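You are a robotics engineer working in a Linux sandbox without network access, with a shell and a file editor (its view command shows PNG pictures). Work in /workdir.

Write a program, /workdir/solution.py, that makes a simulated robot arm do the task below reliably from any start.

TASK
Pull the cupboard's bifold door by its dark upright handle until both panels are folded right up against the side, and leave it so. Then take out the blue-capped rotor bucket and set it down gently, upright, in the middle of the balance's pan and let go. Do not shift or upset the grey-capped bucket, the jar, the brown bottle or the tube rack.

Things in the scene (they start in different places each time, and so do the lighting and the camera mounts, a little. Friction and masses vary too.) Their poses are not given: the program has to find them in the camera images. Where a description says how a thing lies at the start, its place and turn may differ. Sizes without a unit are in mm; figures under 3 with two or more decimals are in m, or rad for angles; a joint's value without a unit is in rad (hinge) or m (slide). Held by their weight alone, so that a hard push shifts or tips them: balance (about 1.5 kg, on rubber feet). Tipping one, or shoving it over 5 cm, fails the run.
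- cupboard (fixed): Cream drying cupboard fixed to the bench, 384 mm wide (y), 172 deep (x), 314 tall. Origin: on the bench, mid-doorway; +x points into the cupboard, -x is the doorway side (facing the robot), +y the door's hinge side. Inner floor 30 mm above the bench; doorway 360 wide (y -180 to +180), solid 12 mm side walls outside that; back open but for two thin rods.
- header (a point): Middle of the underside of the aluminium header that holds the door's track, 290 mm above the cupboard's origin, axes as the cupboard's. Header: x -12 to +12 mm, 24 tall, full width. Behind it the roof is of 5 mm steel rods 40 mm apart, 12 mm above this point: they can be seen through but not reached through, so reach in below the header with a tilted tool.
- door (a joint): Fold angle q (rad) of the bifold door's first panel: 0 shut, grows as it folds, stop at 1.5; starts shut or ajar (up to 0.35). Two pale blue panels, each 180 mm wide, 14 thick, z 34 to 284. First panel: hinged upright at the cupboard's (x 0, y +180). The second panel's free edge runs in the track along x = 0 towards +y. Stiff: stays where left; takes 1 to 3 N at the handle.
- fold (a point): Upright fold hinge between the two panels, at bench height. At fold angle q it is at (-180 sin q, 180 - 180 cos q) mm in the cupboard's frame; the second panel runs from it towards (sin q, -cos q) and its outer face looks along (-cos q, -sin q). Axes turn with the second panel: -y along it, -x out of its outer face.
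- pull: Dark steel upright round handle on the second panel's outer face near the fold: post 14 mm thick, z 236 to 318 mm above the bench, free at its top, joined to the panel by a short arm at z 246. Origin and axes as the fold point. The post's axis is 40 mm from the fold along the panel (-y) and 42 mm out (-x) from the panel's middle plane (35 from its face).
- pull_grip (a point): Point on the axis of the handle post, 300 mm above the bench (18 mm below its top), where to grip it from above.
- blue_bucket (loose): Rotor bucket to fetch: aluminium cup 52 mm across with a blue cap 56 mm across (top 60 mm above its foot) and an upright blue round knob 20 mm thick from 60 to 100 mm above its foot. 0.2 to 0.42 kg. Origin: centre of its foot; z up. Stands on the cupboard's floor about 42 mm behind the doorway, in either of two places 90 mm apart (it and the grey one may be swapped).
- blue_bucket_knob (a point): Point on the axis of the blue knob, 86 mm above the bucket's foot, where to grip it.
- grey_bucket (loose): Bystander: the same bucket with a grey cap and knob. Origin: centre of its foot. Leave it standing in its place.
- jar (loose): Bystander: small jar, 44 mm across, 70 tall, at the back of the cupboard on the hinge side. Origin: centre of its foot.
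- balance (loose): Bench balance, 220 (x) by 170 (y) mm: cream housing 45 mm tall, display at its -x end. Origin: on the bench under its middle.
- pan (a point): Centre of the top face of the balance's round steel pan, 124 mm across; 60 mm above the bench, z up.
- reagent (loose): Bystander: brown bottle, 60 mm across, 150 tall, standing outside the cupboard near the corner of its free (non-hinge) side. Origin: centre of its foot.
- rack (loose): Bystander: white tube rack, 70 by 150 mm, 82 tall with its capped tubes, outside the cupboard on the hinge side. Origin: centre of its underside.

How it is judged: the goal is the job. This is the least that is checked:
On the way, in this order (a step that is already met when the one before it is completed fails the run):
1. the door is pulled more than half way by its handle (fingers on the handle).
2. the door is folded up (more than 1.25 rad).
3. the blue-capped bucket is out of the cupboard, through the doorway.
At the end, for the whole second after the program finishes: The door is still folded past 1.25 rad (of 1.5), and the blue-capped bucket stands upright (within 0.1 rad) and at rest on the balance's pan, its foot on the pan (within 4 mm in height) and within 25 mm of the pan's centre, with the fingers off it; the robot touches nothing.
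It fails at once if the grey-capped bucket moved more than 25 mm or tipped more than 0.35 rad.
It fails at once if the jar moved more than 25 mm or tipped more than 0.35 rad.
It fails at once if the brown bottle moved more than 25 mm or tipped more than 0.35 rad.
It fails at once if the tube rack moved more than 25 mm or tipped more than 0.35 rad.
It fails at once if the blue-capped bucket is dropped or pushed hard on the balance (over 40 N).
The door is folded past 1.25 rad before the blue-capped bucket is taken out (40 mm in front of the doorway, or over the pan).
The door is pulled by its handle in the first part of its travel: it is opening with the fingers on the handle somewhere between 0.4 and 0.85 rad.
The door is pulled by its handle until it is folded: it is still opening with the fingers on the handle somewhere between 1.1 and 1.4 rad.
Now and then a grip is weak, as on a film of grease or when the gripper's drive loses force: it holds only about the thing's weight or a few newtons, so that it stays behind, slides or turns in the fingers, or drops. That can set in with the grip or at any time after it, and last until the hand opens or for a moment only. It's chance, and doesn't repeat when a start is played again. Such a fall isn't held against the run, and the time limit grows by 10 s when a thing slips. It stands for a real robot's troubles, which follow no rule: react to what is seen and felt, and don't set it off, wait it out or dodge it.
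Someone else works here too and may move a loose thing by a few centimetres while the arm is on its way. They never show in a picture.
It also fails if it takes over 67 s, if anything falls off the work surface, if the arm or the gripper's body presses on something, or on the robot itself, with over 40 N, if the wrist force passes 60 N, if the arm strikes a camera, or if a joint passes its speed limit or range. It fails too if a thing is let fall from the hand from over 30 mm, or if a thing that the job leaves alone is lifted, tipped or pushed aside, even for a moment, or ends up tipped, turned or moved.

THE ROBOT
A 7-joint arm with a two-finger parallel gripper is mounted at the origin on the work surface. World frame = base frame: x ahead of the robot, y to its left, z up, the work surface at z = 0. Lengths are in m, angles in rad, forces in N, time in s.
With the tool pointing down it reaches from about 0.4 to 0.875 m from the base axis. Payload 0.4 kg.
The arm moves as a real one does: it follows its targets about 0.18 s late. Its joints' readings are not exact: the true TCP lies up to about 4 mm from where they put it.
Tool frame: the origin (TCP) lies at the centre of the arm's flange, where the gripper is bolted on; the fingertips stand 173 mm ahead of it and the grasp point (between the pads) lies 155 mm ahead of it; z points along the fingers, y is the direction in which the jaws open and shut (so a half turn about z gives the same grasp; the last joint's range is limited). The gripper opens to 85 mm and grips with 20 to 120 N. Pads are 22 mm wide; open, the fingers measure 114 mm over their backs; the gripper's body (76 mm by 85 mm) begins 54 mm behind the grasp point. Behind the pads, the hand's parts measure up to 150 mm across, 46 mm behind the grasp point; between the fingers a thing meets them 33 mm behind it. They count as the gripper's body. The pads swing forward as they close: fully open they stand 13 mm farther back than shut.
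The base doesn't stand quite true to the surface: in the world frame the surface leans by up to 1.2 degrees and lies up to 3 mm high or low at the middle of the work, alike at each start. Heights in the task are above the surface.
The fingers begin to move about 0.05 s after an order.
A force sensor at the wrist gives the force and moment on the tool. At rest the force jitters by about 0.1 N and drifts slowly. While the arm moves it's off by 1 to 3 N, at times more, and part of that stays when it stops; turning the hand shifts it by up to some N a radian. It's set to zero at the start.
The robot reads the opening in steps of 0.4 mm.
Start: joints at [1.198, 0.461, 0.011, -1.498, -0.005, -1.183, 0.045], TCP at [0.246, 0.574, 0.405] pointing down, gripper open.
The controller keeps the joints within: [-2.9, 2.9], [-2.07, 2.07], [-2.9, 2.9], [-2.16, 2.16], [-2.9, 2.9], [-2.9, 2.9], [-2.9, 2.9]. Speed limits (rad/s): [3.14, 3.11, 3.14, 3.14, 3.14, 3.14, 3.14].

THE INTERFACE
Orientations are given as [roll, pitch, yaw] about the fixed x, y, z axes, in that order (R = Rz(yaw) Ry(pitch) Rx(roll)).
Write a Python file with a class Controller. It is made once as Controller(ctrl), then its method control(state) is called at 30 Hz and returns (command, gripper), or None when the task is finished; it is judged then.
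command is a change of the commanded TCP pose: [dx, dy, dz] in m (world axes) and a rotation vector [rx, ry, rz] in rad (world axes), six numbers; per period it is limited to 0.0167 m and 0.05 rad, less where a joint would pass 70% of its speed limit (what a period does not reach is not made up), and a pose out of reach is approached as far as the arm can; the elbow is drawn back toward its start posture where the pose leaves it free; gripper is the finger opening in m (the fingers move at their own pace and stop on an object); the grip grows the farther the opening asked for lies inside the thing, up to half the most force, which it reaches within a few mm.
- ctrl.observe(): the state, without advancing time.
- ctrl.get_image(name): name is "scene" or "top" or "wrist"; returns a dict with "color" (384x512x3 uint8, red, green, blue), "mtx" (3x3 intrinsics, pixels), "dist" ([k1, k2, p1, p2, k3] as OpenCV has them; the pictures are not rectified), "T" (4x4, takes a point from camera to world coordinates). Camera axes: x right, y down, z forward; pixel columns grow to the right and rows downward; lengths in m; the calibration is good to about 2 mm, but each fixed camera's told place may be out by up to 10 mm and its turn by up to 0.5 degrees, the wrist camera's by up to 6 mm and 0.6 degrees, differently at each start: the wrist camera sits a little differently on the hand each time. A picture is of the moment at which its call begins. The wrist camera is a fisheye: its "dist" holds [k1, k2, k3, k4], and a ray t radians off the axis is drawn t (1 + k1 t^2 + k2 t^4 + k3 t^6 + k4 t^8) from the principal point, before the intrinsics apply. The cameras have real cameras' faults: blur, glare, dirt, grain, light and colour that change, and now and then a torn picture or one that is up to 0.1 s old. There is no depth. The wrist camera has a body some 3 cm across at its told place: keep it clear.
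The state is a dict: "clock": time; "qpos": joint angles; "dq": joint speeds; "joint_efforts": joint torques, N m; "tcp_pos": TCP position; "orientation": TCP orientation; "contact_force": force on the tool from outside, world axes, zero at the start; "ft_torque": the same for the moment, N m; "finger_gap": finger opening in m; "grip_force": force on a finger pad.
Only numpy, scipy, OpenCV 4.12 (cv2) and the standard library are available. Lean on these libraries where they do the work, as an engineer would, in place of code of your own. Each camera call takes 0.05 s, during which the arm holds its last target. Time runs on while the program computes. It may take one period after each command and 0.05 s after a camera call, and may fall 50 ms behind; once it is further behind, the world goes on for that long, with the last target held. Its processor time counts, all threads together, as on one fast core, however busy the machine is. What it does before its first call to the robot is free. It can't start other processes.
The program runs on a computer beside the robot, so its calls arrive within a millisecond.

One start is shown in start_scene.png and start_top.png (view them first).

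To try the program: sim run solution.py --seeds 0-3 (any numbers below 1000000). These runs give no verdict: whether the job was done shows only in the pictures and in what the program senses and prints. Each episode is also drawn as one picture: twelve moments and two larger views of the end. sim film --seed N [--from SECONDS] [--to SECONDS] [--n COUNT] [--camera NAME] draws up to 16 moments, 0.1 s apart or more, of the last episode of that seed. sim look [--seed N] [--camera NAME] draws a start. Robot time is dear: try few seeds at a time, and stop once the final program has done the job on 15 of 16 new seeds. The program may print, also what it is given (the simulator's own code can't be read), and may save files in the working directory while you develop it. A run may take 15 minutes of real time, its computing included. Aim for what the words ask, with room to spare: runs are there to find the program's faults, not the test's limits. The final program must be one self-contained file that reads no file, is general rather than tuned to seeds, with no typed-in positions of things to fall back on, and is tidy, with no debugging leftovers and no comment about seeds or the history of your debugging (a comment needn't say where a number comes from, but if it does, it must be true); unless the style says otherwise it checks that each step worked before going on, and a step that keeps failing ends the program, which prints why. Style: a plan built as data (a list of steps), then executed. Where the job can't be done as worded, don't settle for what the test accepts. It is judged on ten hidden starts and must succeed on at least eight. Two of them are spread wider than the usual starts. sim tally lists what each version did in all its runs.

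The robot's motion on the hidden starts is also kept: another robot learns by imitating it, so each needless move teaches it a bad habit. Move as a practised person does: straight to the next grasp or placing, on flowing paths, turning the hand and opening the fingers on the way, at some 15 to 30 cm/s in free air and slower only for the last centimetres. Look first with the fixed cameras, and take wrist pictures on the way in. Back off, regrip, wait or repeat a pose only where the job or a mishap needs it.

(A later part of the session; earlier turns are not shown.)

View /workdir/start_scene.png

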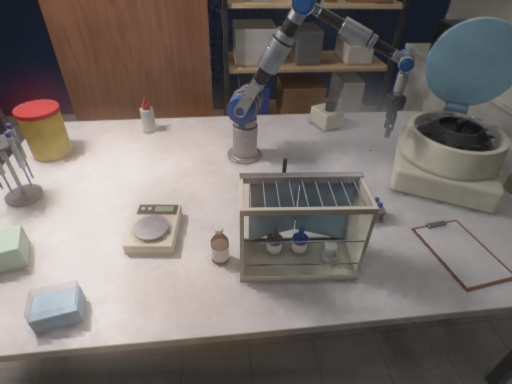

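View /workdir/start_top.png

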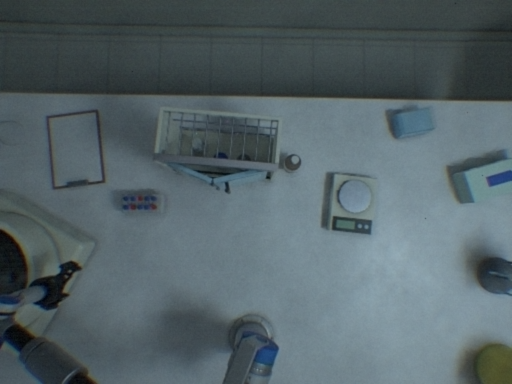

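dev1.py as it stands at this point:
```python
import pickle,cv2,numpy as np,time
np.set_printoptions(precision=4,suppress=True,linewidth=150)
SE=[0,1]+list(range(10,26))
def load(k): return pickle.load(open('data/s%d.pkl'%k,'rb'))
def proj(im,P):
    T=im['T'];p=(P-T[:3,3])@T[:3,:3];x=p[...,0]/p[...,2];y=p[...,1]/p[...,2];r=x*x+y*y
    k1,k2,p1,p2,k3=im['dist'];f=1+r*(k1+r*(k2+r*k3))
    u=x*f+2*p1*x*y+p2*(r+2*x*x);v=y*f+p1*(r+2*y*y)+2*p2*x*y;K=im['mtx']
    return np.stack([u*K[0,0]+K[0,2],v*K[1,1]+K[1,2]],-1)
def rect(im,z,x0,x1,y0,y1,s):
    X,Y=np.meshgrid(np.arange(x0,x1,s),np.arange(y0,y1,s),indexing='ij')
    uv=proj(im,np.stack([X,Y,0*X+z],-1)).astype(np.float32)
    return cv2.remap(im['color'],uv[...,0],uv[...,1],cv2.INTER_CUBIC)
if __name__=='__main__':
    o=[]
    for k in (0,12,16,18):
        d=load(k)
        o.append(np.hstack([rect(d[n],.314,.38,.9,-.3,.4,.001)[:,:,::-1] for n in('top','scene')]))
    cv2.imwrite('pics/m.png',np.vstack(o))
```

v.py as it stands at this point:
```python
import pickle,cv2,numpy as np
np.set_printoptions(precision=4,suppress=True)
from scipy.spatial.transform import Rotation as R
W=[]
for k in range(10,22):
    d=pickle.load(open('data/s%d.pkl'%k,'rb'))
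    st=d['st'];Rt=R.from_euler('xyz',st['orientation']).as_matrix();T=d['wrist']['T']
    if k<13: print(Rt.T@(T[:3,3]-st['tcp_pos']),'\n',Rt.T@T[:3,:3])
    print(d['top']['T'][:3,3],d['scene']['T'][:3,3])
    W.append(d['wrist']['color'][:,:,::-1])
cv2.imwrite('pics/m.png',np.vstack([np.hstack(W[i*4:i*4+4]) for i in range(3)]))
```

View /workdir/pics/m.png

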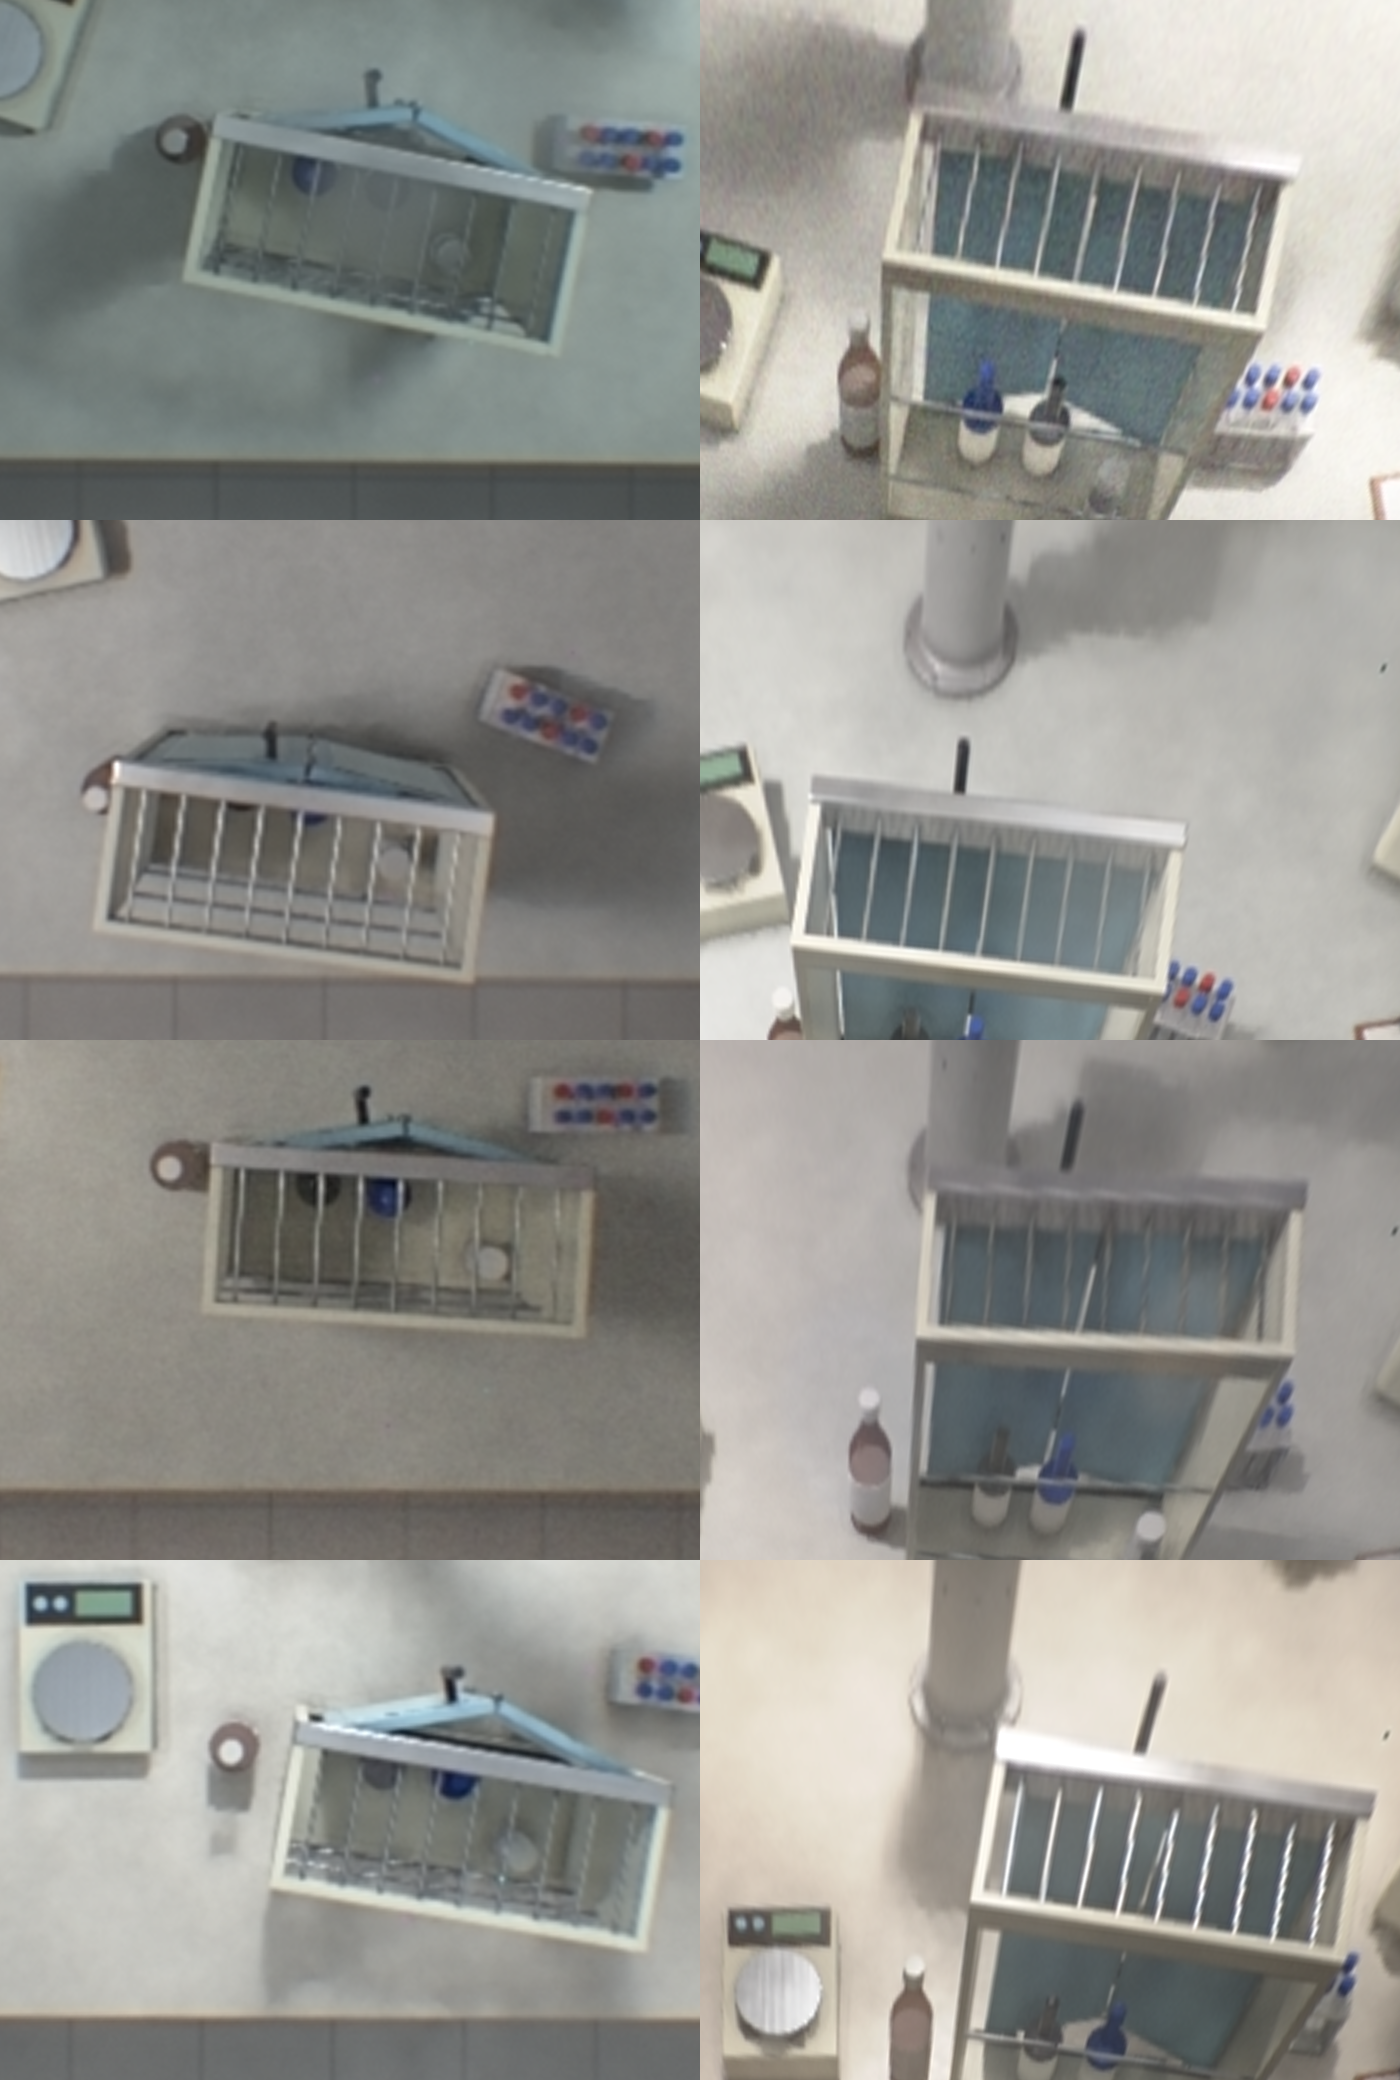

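```bash
cd /workdir; cat > dev2.py <<'E'
from dev1 import *
def orient(im,z,x0,x1,y0,y1,s):
    X,Y=np.meshgrid(np.arange(x0,x1,s),np.arange(y0,y1,s),indexing='ij')
    uv=proj(im,np.stack([X,Y,0*X+z],-1)).astype(np.float32)
    L=np.log(cv2.GaussianBlur(im['color'].astype(np.float32),(0,0),.7)+15)
    r=cv2.remap(L,uv[...,0],uv[...,1],cv2.INTER_LINEAR,borderMode=cv2.BORDER_REPLICATE)
    gx=cv2.Sobel(r,-1,0,1,scale=1/8);gy=cv2.Sobel(r,-1,1,0,scale=1/8)
    a,b,c=(gx*gx).sum(2),(gy*gy).sum(2),(gx*gy).sum(2)
    n=a+b+3*.02**2
    return np.dstack([(a-b)/n,2*c/n])
def seg(a,b,s=.004):
    a,b=np.array(a,float),np.array(b,float);n=max(2,int(np.linalg.norm(b-a)/s));t=(np.arange(n)+.5)/n
    return np.c_[a+t[:,None]*(b-a),np.full(n,np.arctan2(*(b-a)[::-1])+np.pi/2)]
CUP=np.vstack([seg((x,-.19),(x,.19)) for x in(-.012,.012,.148,.16)]+[seg((0.012,y),(.15,y)) for y in(-.19,-.178,.178,.19)]+[seg((.02,y),(.14,y),.008) for y in np.arange(-.16,.161,.04)])
a=np.arange(0,2*np.pi,.04)
BAL=np.vstack([np.c_[.062*np.cos(a),.062*np.sin(a),a]]+[seg((x,-.085),(x,.085),.006) for x in(-.135,.085)]+[seg((-.135,y),(.085,y),.006) for y in(-.085,.085)]+[seg((x,-.07),(x,.07),.004) for x in(-.128,-.082)])
def search(ims,z,tpl,yaws,box,s=.005):
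    F=[orient(im,z,*box,s) for im in ims];best=[]
    for w in yaws:
        c,sn=np.cos(w),np.sin(w);p=tpl[:,:2]@np.array([[c,sn],[-sn,c]]);ij=np.round(p/s).astype(int);lo=ij.min(0);ij-=lo
        T=np.zeros((*(ij.max(0)+1),2),np.float32);np.add.at(T,(ij[:,0],ij[:,1]),np.c_[np.cos(2*(tpl[:,2]+w)),np.sin(2*(tpl[:,2]+w))]/len(tpl))
        M=[cv2.matchTemplate(f,T,cv2.TM_CCORR) for f in F]
        S=M[0]+cv2.dilate(M[1],np.ones((9,7),np.uint8))
        i,j=np.unravel_index(S.argmax(),S.shape)
        S2=S.copy();S2[max(0,i-10):i+11,max(0,j-10):j+11]=0
        best.append((S[i,j],box[0]+(i-lo[0])*s,box[2]+(j-lo[1])*s,w,M[0][i,j],S2.max()))
    b=np.array(best);r=b[b[:,0].argmax()].copy();r[-1]=b[:,-1].max();return r
if __name__=='__main__':
  o=[];res={}
  for k in SE:
    d=load(k);t=time.time()
    c=search([d['top'],d['scene']],.305,CUP,np.arange(-.6,.61,.04),(.3,1.05,-.5,.55))
    t1=time.time()
    b=search([d['top'],d['scene']],.052,BAL,np.arange(-.8,.81,.08),(.1,.95,-.8,.1))
    print(k,c,b,round(t1-t,2),round(time.time()-t1,2));res[k]=(c,b)
    I=cv2.resize(d['top']['color'][:,:,::-1],None,fx=2,fy=2)
    for r,tp,z in((c,CUP,.305),(b,BAL,.052)):
        w=r[3];p=tp[:,:2]@np.array([[np.cos(w),np.sin(w)],[-np.sin(w),np.cos(w)]])+r[1:3]
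        for u in proj(d['top'],np.c_[p,np.full(len(p),z)]): I[int(u[1]*2+1),int(u[0]*2+1)]=(0,0,255)
    o.append(I[170:570,240:840])
  pickle.dump(res,open('coarse.pkl','wb'))
  cv2.imwrite('pics/m.png',np.vstack([np.hstack(o[i*3:i*3+3]) for i in range(6)]))
E
python3 dev2.py
```

View /workdir/pics/m.png

```text
0 [ 1.3246  0.545   0.105  -0.2     0.7321  0.9898] [ 1.3916  0.415  -0.38   -0.32    0.7718  0.6079] 0.24 0.13
1 [1.4604 0.64   0.19   0.2    0.6376 1.0723] [ 1.4351  0.44   -0.48   -0.24    0.7311  0.6686] 0.16 0.14
10 [ 1.4655  0.56   -0.05   -0.16    0.707   1.0471] [ 1.5317  0.365  -0.38    0.16    0.8319  0.6453] 0.16 0.11
11 [ 1.5001  0.475   0.17   -0.2     0.7212  1.0983] [ 1.3372  0.405  -0.325  -0.24    0.6279  0.6875] 0.16 0.11
12 [ 1.5287  0.66    0.005  -0.12    0.7513  1.0324] [ 1.4971  0.37   -0.35    0.16    0.8038  0.703 ] 0.16 0.11
13 [ 1.4185  0.54    0.165  -0.08    0.6759  0.9911] [ 1.4534  0.405  -0.25    0.08    0.7419  0.6015] 0.16 0.11
14 [1.2851 0.6    0.13   0.16   0.5509 0.8932] [ 1.2781  0.595  -0.31    0.16    0.5611  0.612 ] 0.17 0.13
15 [ 1.2847  0.525   0.045  -0.16    0.5936  0.8804] [ 1.4099  0.405  -0.39    0.16    0.6744  0.5852] 0.15 0.11
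16 [ 1.3324  0.505   0.105  -0.04    0.6753  0.8732] [ 1.3153  0.495  -0.515  -0.24    0.7548  0.7874] 0.15 0.1
17 [ 1.355   0.645  -0.025  -0.04    0.6545  0.9394] [ 1.3774  0.47   -0.38   -0.08    0.6625  0.7015] 0.15 0.1
18 [ 1.4882  0.585   0.185  -0.16    0.7146  1.1327] [ 1.4529  0.52   -0.265  -0.      0.7827  0.6596] 0.15 0.1
19 [ 1.3164  0.535   0.2    -0.16    0.7885  0.899 ] [ 1.5048  0.54   -0.35   -0.4     0.7805  0.5745] 0.15 0.11
20 [1.5515 0.54   0.09   0.     0.7538 1.0494] [ 1.4403  0.51   -0.335  -0.      0.7066  0.6573] 0.15 0.1
21 [ 1.259   0.61    0.01   -0.16    0.5655  0.7873] [ 1.4933  0.555  -0.425  -0.      0.7123  0.6235] 0.15 0.1
22 [1.2922 0.51   0.085  0.04   0.622  0.8513] [ 1.4164  0.515  -0.365  -0.32    0.6732  0.6036] 0.15 0.1
23 [ 1.418   0.565  -0.01   -0.16    0.7267  0.9442] [ 1.4007  0.455  -0.45   -0.      0.6153  0.6124] 0.15 0.11
24 [1.5335 0.55   0.16   0.     0.7831 1.0513] [ 1.4916  0.515  -0.455  -0.16    0.767   0.5592] 0.16 0.11
25 [ 1.4242  0.625   0.08   -0.04    0.6519  0.9003] [ 1.473   0.35   -0.275  -0.32    0.7466  0.6153] 0.15 0.1
```

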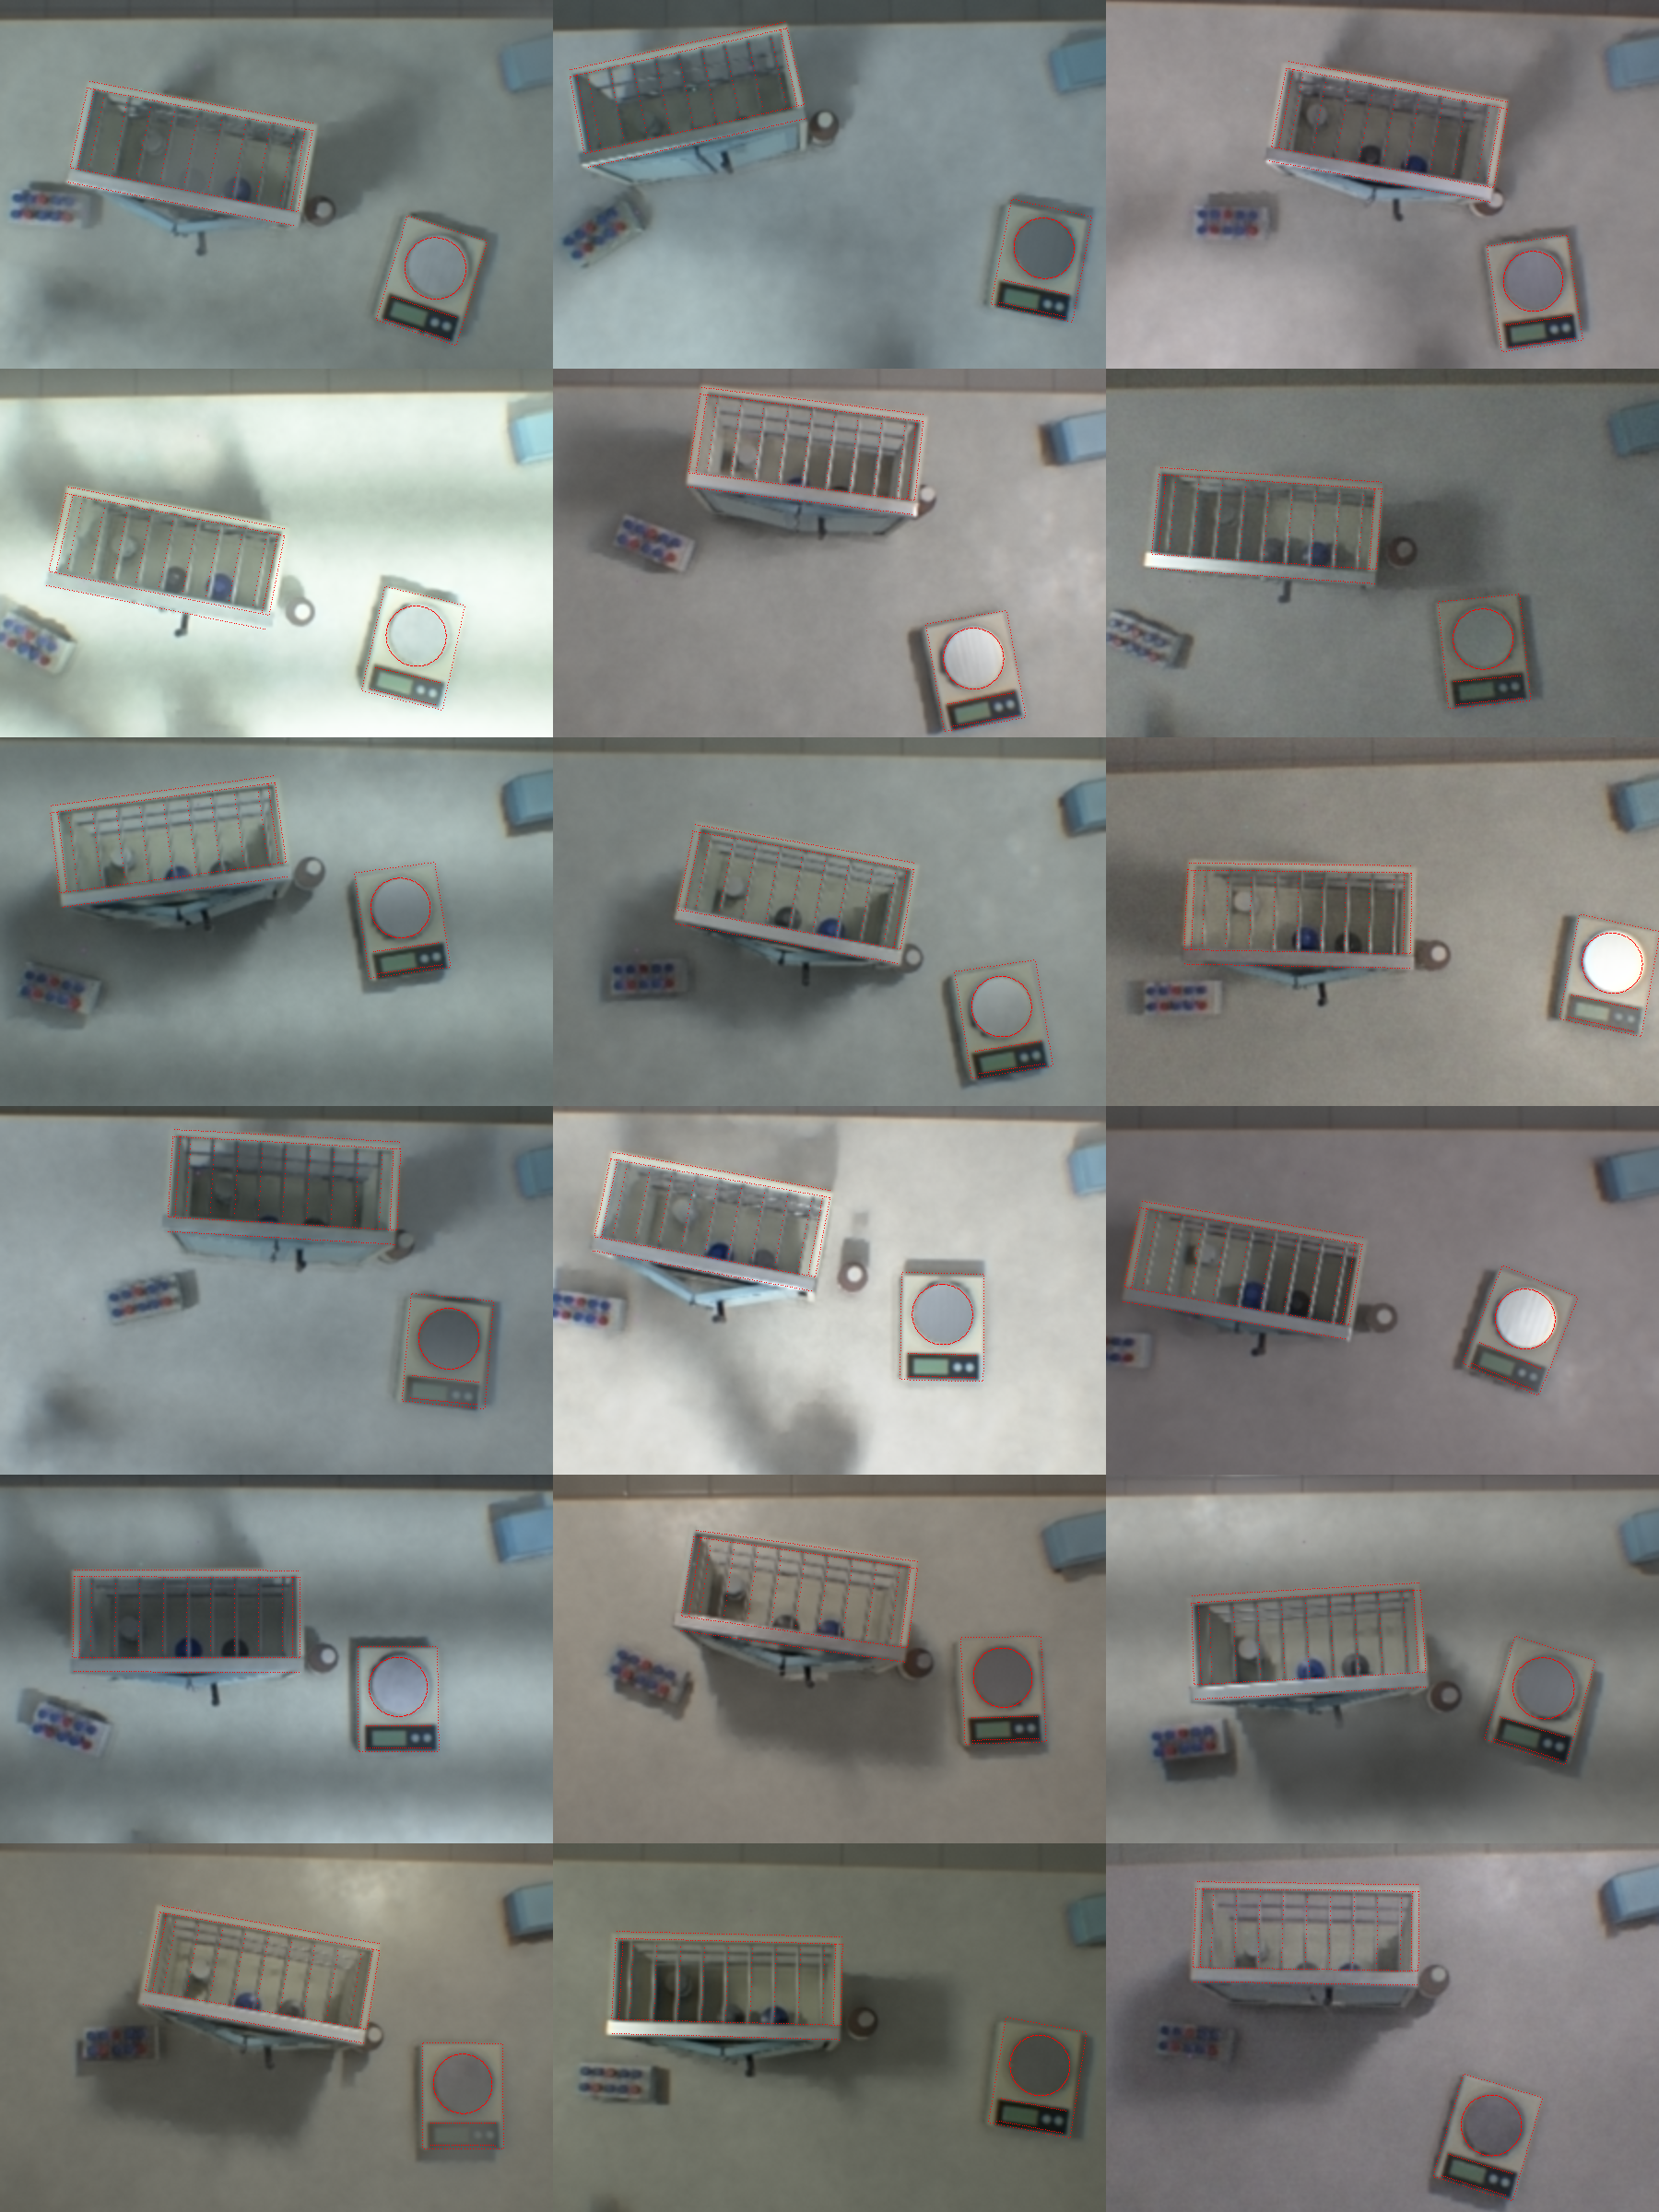

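```bash
cd /workdir; cat > explore.py <<'E'
import pickle,numpy as np
from scipy.spatial.transform import Rotation as R, Slerp
def ori(yaw,tilt): return R.from_euler('z',yaw)*R.from_euler('y',-tilt)*R.from_euler('x',np.pi)
# grasp point, yaw, tilt, gap, duration
W=[((.46,.08,.40),0.1,0,.085,2.8),((.46,.08,.35),0.1,0,.05,.8),((.50,.12,.42),1.3,0,.02,1.5),((.5,-.1,.42),-.3,.6,.0,2.2),((.42,-.38,.22),-.7,.7,.085,2.2)]
class Controller:
    def __init__(s, ctrl):
        s.c=ctrl;s.log=[];s.ims=[];s.g=s.run();next(s.g)
    def control(s, st):
        try: return s.g.send(st)
        except StopIteration:
            pickle.dump((s.log,s.ims),open('/workdir/data/ex.pkl','wb'));return None
    def run(s):
        st=yield
        p=st['tcp_pos'].copy();r=R.from_euler('xyz',st['orientation'])
        s.ims+=[(n,s.c.get_image(n),st) for n in('top','scene','wrist')]
        for g,yaw,tilt,gap,T in W:
            r1=ori(yaw,tilt);p1=np.array(g)-r1.apply([0,0,.155]);p0=p.copy();sl=Slerp([0,1],R.concatenate([r,r1]))
            n=int(T*30)
            for i in range(1,n+16):
                u=min(1,i/n);u=u*u*(3-2*u);pn=p0+u*(p1-p0);rn=sl(u)
                c=np.r_[pn-p,(rn*r.inv()).as_rotvec()];p,r=pn,rn
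                s.log.append((st,p,r.as_quat(),gap))
                st=yield c,gap
                if i==n*3//4: s.ims.append(('wrist',s.c.get_image('wrist'),st))
            s.ims+=[(n,s.c.get_image(n),st) for n in('wrist','scene')]
E
sim run explore.py --seeds 0; ls pics
cat > v.py <<'E'
import pickle,cv2,numpy as np
np.set_printoptions(precision=4,suppress=True,linewidth=160)
from scipy.spatial.transform import Rotation as R
from scipy.optimize import least_squares
log,ims=pickle.load(open('data/ex.pkl','rb'))
for st,p,q,g in log[::6]:
    print('%.3f'%st['clock'],st['qpos'].round(2),(st['tcp_pos']-p).round(4),'%.3f'%(R.from_euler('xyz',st['orientation'])*R.from_quat(q).inv()).magnitude(),st['contact_force'].round(1),round(st['finger_gap'],4))
I=[cv2.resize(im['color'][:,:,::-1],None,fx=1.3,fy=1.3) for n,im,st in ims[3:]]
cv2.imwrite('pics/m.png',np.vstack([np.hstack(I[i*3:i*3+3]) for i in range(5)]))
def fk(q,L):
    Rm=np.eye(3);p=np.zeros(3)
    for i,(ax,sg) in enumerate(zip('zyzyzyz',(1,1,1,-1,1,-1,1))):
        Rm=Rm@R.from_euler(ax,sg*q[i]).as_matrix()
        if i%2==0: p=p+Rm[:,2]*L[i//2]
    return p,Rm
f=lambda L:np.concatenate([fk(st['qpos'],L)[0]-st['tcp_pos'] for st,*_ in log[::4]])
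r=least_squares(f,[.3,.45,.45,.15]);print(r.x,np.abs(r.fun).max())
for st,*_ in log[::60]: print((R.from_matrix(fk(st['qpos'],r.x)[1]).inv()*R.from_euler('xyz',st['orientation'])).as_rotvec())
E
python3 v.py
```

View /workdir/pics/m.png

```text
seed 0: ran (14.2 s)
  peaks (forces smoothed over 0.04 s; joint_speed as a share of its limit): {'wrist_N': 0.81, 'joint_speed': 0.34}
seed 0 drawn, picture: /workdir/pics/film_19_0.png
1 run
film_19_0.png
look_1.png
m.png
m_scene.png
m_top.png
p0_scene.png
p0_top.png
p0_wrist.png
p1_scene.png
p1_top.png
p1_wrist.png
0.000 [ 1.2   0.46  0.01 -1.5  -0.01 -1.18  0.05] [-0.0001  0.0002 -0.0001] 0.000 [0. 0. 0.] 0.0854
0.350 [ 1.2   0.46  0.01 -1.5  -0.01 -1.18  0.05] [-0.0042  0.0097 -0.0029] 0.021 [-0.   0.4 -0. ] 0.085
0.550 [ 1.2   0.45  0.   -1.51 -0.   -1.18  0.05] [-0.0115  0.0234 -0.0065] 0.052 [-0.6  0.9 -1.4] 0.085
0.750 [ 1.18  0.41 -0.02 -1.55  0.01 -1.18  0.06] [-0.0145  0.0331 -0.0092] 0.072 [-2.1 -0.7  0.5] 0.085
0.950 [ 1.16  0.37 -0.05 -1.59  0.02 -1.18  0.08] [-0.0175  0.0417 -0.0116] 0.089 [-0.5 -0.7 -1.2] 0.085
1.150 [ 1.13  0.31 -0.09 -1.64  0.03 -1.19  0.1 ] [-0.0202  0.0481 -0.0135] 0.103 [ 1.4  0.2 -0.2] 0.085
1.350 [ 1.09  0.26 -0.13 -1.68  0.03 -1.21  0.11] [-0.0219  0.0524 -0.0147] 0.113 [-0.1  1.5 -2.6] 0.085
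1.550 [ 1.05  0.2  -0.18 -1.71  0.04 -1.23  0.13] [-0.0228  0.0545 -0.0154] 0.117 [0.9 1.  0.2] 0.085
1.750 [ 0.99  0.16 -0.23 -1.73  0.04 -1.26  0.14] [-0.0227  0.0544 -0.0154] 0.117 [ 1.1  0.8 -0.7] 0.085
1.950 [ 0.92  0.12 -0.27 -1.73  0.04 -1.29  0.14] [-0.0222  0.0519 -0.0153] 0.110 [ 4.  -0.9 -1. ] 0.085
2.150 [ 0.85  0.1  -0.31 -1.72  0.04 -1.32  0.13] [-0.0215  0.0466 -0.0161] 0.098 [ 1.  -0.1 -0.8] 0.085
2.400 [ 0.76  0.1  -0.35 -1.69  0.04 -1.36  0.12] [-0.0154  0.0317 -0.0115] 0.067 [ 2.4 -2.2 -1.4] 0.085
2.600 [ 0.7   0.1  -0.37 -1.66  0.04 -1.38  0.11] [-0.0151  0.0297 -0.0076] 0.066 [ 1.9 -3.  -0.6] 0.085
2.800 [ 0.64  0.1  -0.38 -1.64  0.04 -1.4   0.1 ] [-0.0112  0.018  -0.0028] 0.042 [ 3.3 -2.4 -1.4] 0.085
3.000 [ 0.59  0.12 -0.38 -1.61  0.04 -1.41  0.09] [-0.0038  0.0045 -0.0003] 0.011 [ 2.  -3.6  0.2] 0.085
3.200 [ 0.56  0.12 -0.37 -1.61  0.04 -1.42  0.09] [-0.0004 -0.0004  0.0004] 0.002 [ 2.5 -2.6 -0.3] 0.085
3.400 [ 0.54  0.12 -0.34 -1.61  0.04 -1.42  0.1 ] [ 0.0011  0.001  -0.0001] 0.001 [ 2.1 -2.4  0.1] 0.085
3.700 [ 0.52  0.12 -0.32 -1.61  0.04 -1.42  0.1 ] [0.0014 0.0008 0.0041] 0.001 [ 2.2 -2.2 -0.1] 0.0795
3.900 [ 0.51  0.11 -0.31 -1.62  0.03 -1.41  0.1 ] [0.0003 0.0002 0.0152] 0.001 [ 2.7 -2.5 -0.6] 0.0512
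4.100 [ 0.5   0.11 -0.3  -1.65  0.03 -1.38  0.1 ] [-0.0005 -0.0001  0.0202] 0.004 [ 2.9 -2.6 -0. ] 0.05
4.350 [ 0.49  0.12 -0.28 -1.69  0.03 -1.33  0.1 ] [-0.0011 -0.0006  0.0132] 0.006 [ 2.4 -2.9 -1.2] 0.05
4.550 [ 0.48  0.12 -0.27 -1.71  0.03 -1.31  0.1 ] [-0.0002 -0.      0.0035] 0.002 [ 3.  -1.6 -0.6] 0.05
4.750 [ 0.46  0.12 -0.26 -1.71  0.03 -1.31  0.1 ] [0.0002 0.0003 0.0008] 0.001 [ 2.3 -2.5  0.2] 0.05
4.950 [ 0.45  0.12 -0.25 -1.72  0.03 -1.31  0.1 ] [ 0.0006  0.0004 -0.0005] 0.002 [ 2.5 -2.  -0.3] 0.05
5.250 [ 0.44  0.12 -0.24 -1.72  0.03 -1.31  0.1 ] [-0.0014 -0.0019 -0.0056] 0.071 [ 2.4 -3.2  0.1] 0.0291
5.450 [ 0.43  0.12 -0.22 -1.71  0.03 -1.32  0.03] [-0.006  -0.0054 -0.0118] 0.159 [ 1.9 -2.2 -0. ] 0.0199
5.650 [ 0.42  0.12 -0.19 -1.69  0.02 -1.34 -0.12] [-0.0087 -0.0077 -0.0138] 0.220 [ 1.3 -1.6  0.5] 0.0199
5.850 [ 0.4   0.12 -0.16 -1.65  0.02 -1.37 -0.32] [-0.0108 -0.0091 -0.0126] 0.246 [ 2.  -1.4 -0.5] 0.0199
6.050 [ 0.38  0.13 -0.13 -1.61  0.02 -1.4  -0.54] [-0.0106 -0.0088 -0.0116] 0.237 [ 1.1 -0.2  0.1] 0.0199
6.300 [ 0.36  0.14 -0.1  -1.56  0.02 -1.44 -0.78] [-0.0078 -0.0059 -0.0069] 0.158 [-0.8 -1.   0.1] 0.0199
6.500 [ 0.35  0.15 -0.08 -1.53  0.01 -1.46 -0.92] [-0.0062 -0.0043 -0.0039] 0.106 [-1.8 -0.4 -0.6] 0.0199
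6.700 [ 0.34  0.15 -0.06 -1.52  0.01 -1.47 -1.  ] [-0.0033 -0.0014  0.001 ] 0.023 [0.5 0.4 0.3] 0.0199
6.900 [ 0.34  0.16 -0.06 -1.51  0.01 -1.47 -1.02] [-0.0012 -0.0004  0.0014] 0.004 [-1.   0.4  0.5] 0.0199
7.100 [ 0.34  0.16 -0.06 -1.51  0.01 -1.48 -1.02] [-0.0002  0.0001  0.0008] 0.002 [-0.9  0.5 -0.1] 0.0199
7.400 [ 0.33  0.16 -0.06 -1.51  0.01 -1.48 -1.02] [0.0027 0.006  0.0016] 0.050 [-1.1  0.3  0.2] 0.0004
7.600 [ 0.33  0.15 -0.06 -1.52  0.01 -1.45 -0.98] [0.0085 0.0166 0.0001] 0.120 [-0.1  1.1 -0.9] 0.0
7.800 [ 0.33  0.13 -0.08 -1.55  0.02 -1.4  -0.91] [0.0106 0.0217 0.0016] 0.173 [0.2 1.1 0.3] 0.0
8.000 [ 0.32  0.09 -0.11 -1.6   0.03 -1.32 -0.79] [0.0126 0.0261 0.0025] 0.212 [-0.7 -0.2  0.3] 0.0
8.200 [ 0.31  0.05 -0.14 -1.66  0.03 -1.23 -0.64] [0.0137 0.0291 0.003 ] 0.235 [-0.5  0.9  1. ] 0.0
8.400 [ 0.3   0.   -0.17 -1.72  0.01 -1.13 -0.47] [0.0141 0.0298 0.0033] 0.242 [ 1.5 -1.   2.3] 0.0
8.600 [ 0.27 -0.04 -0.19 -1.77 -0.03 -1.03 -0.29] [0.0136 0.0286 0.0034] 0.233 [ 2.6 -2.4 -0. ] 0.0
8.800 [ 0.25 -0.08 -0.2  -1.83 -0.08 -0.94 -0.1 ] [0.0123 0.0256 0.0032] 0.208 [ 3.2 -1.3  0.4] 0.0
9.050 [ 0.21 -0.11 -0.2  -1.88 -0.14 -0.87  0.09] [0.0092 0.0183 0.0025] 0.150 [ 1.1 -3.4  2.1] 0.0
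9.250 [ 0.17 -0.13 -0.2  -1.91 -0.18 -0.82  0.23] [0.0065 0.0111 0.0015] 0.105 [ 2.5 -3.4  2. ] 0.0
9.450 [ 0.14 -0.15 -0.19 -1.93 -0.22 -0.79  0.32] [0.0028 0.0029 0.0005] 0.036 [ 2.4 -3.3  2.6] 0.0
9.650 [ 0.13 -0.15 -0.18 -1.94 -0.23 -0.78  0.36] [ 0.0009 -0.0002  0.0003] 0.003 [ 2.4 -4.   2.1] 0.0
9.850 [ 0.13 -0.15 -0.18 -1.94 -0.23 -0.78  0.36] [0.0004 0.0001 0.0006] 0.001 [ 2.4 -3.7  2.2] 0.0
10.150 [ 0.12 -0.16 -0.17 -1.94 -0.23 -0.78  0.36] [0.0009 0.0026 0.003 ] 0.004 [ 2.3 -3.5  2.1] 0.0059
10.350 [ 0.11 -0.16 -0.17 -1.95 -0.23 -0.77  0.36] [0.004  0.013  0.0112] 0.021 [ 2.2 -4.1  2. ] 0.0357
10.550 [ 0.1  -0.16 -0.19 -1.97 -0.24 -0.74  0.36] [0.006  0.0223 0.02  ] 0.038 [ 3.  -3.5  2.9] 0.0651
10.750 [ 0.08 -0.15 -0.22 -2.01 -0.24 -0.68  0.35] [0.0072 0.0274 0.0266] 0.046 [ 2.2 -5.2  3.5] 0.085
10.950 [ 0.05 -0.13 -0.26 -2.05 -0.25 -0.61  0.34] [0.009  0.0318 0.0298] 0.053 [ 3.9 -4.7  1.9] 0.085
11.150 [ 0.01 -0.09 -0.31 -2.08 -0.25 -0.52  0.32] [0.0098 0.0338 0.032 ] 0.059 [ 1.  -3.7  1.3] 0.085
11.350 [-0.02 -0.04 -0.36 -2.11 -0.22 -0.43  0.28] [0.0099 0.0339 0.0319] 0.059 [ 1.2 -4.4  2.7] 0.085
11.550 [-0.06  0.02 -0.42 -2.12 -0.14 -0.33  0.2 ] [0.0092 0.0317 0.0297] 0.056 [ 1.3 -4.5  1.5] 0.085
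11.800 [-0.17  0.1  -0.42 -2.13  0.02 -0.24  0.03] [0.0039 0.0192 0.0202] 0.032 [ 1.2 -5.   2.1] 0.085
12.000 [-0.27  0.13 -0.37 -2.13  0.13 -0.19 -0.08] [0.0033 0.0176 0.0192] 0.029 [ 2.5 -5.5  1.1] 0.085
12.200 [-0.38  0.16 -0.3  -2.14  0.22 -0.15 -0.19] [0.0004 0.0088 0.0115] 0.014 [ 2.  -5.4  3.2] 0.085
12.400 [-0.45  0.18 -0.26 -2.14  0.27 -0.13 -0.24] [-0.0023  0.      0.0037] 0.004 [ 0.9 -4.5  1.6] 0.085
12.600 [-0.46  0.18 -0.25 -2.14  0.28 -0.13 -0.25] [-0.0008 -0.0001  0.0015] 0.003 [ 2.3 -3.9  2.5] 0.085
[0.2759 0.4653 0.432  0.1194] 0.032914688440912845
[-0.      0.      3.1412]
[ 0.     -0.      3.1412]
[0.     0.     3.1412]
[-0.     -0.      3.1412]
[0.     0.     3.1412]
[-0.      0.      3.1412]
```

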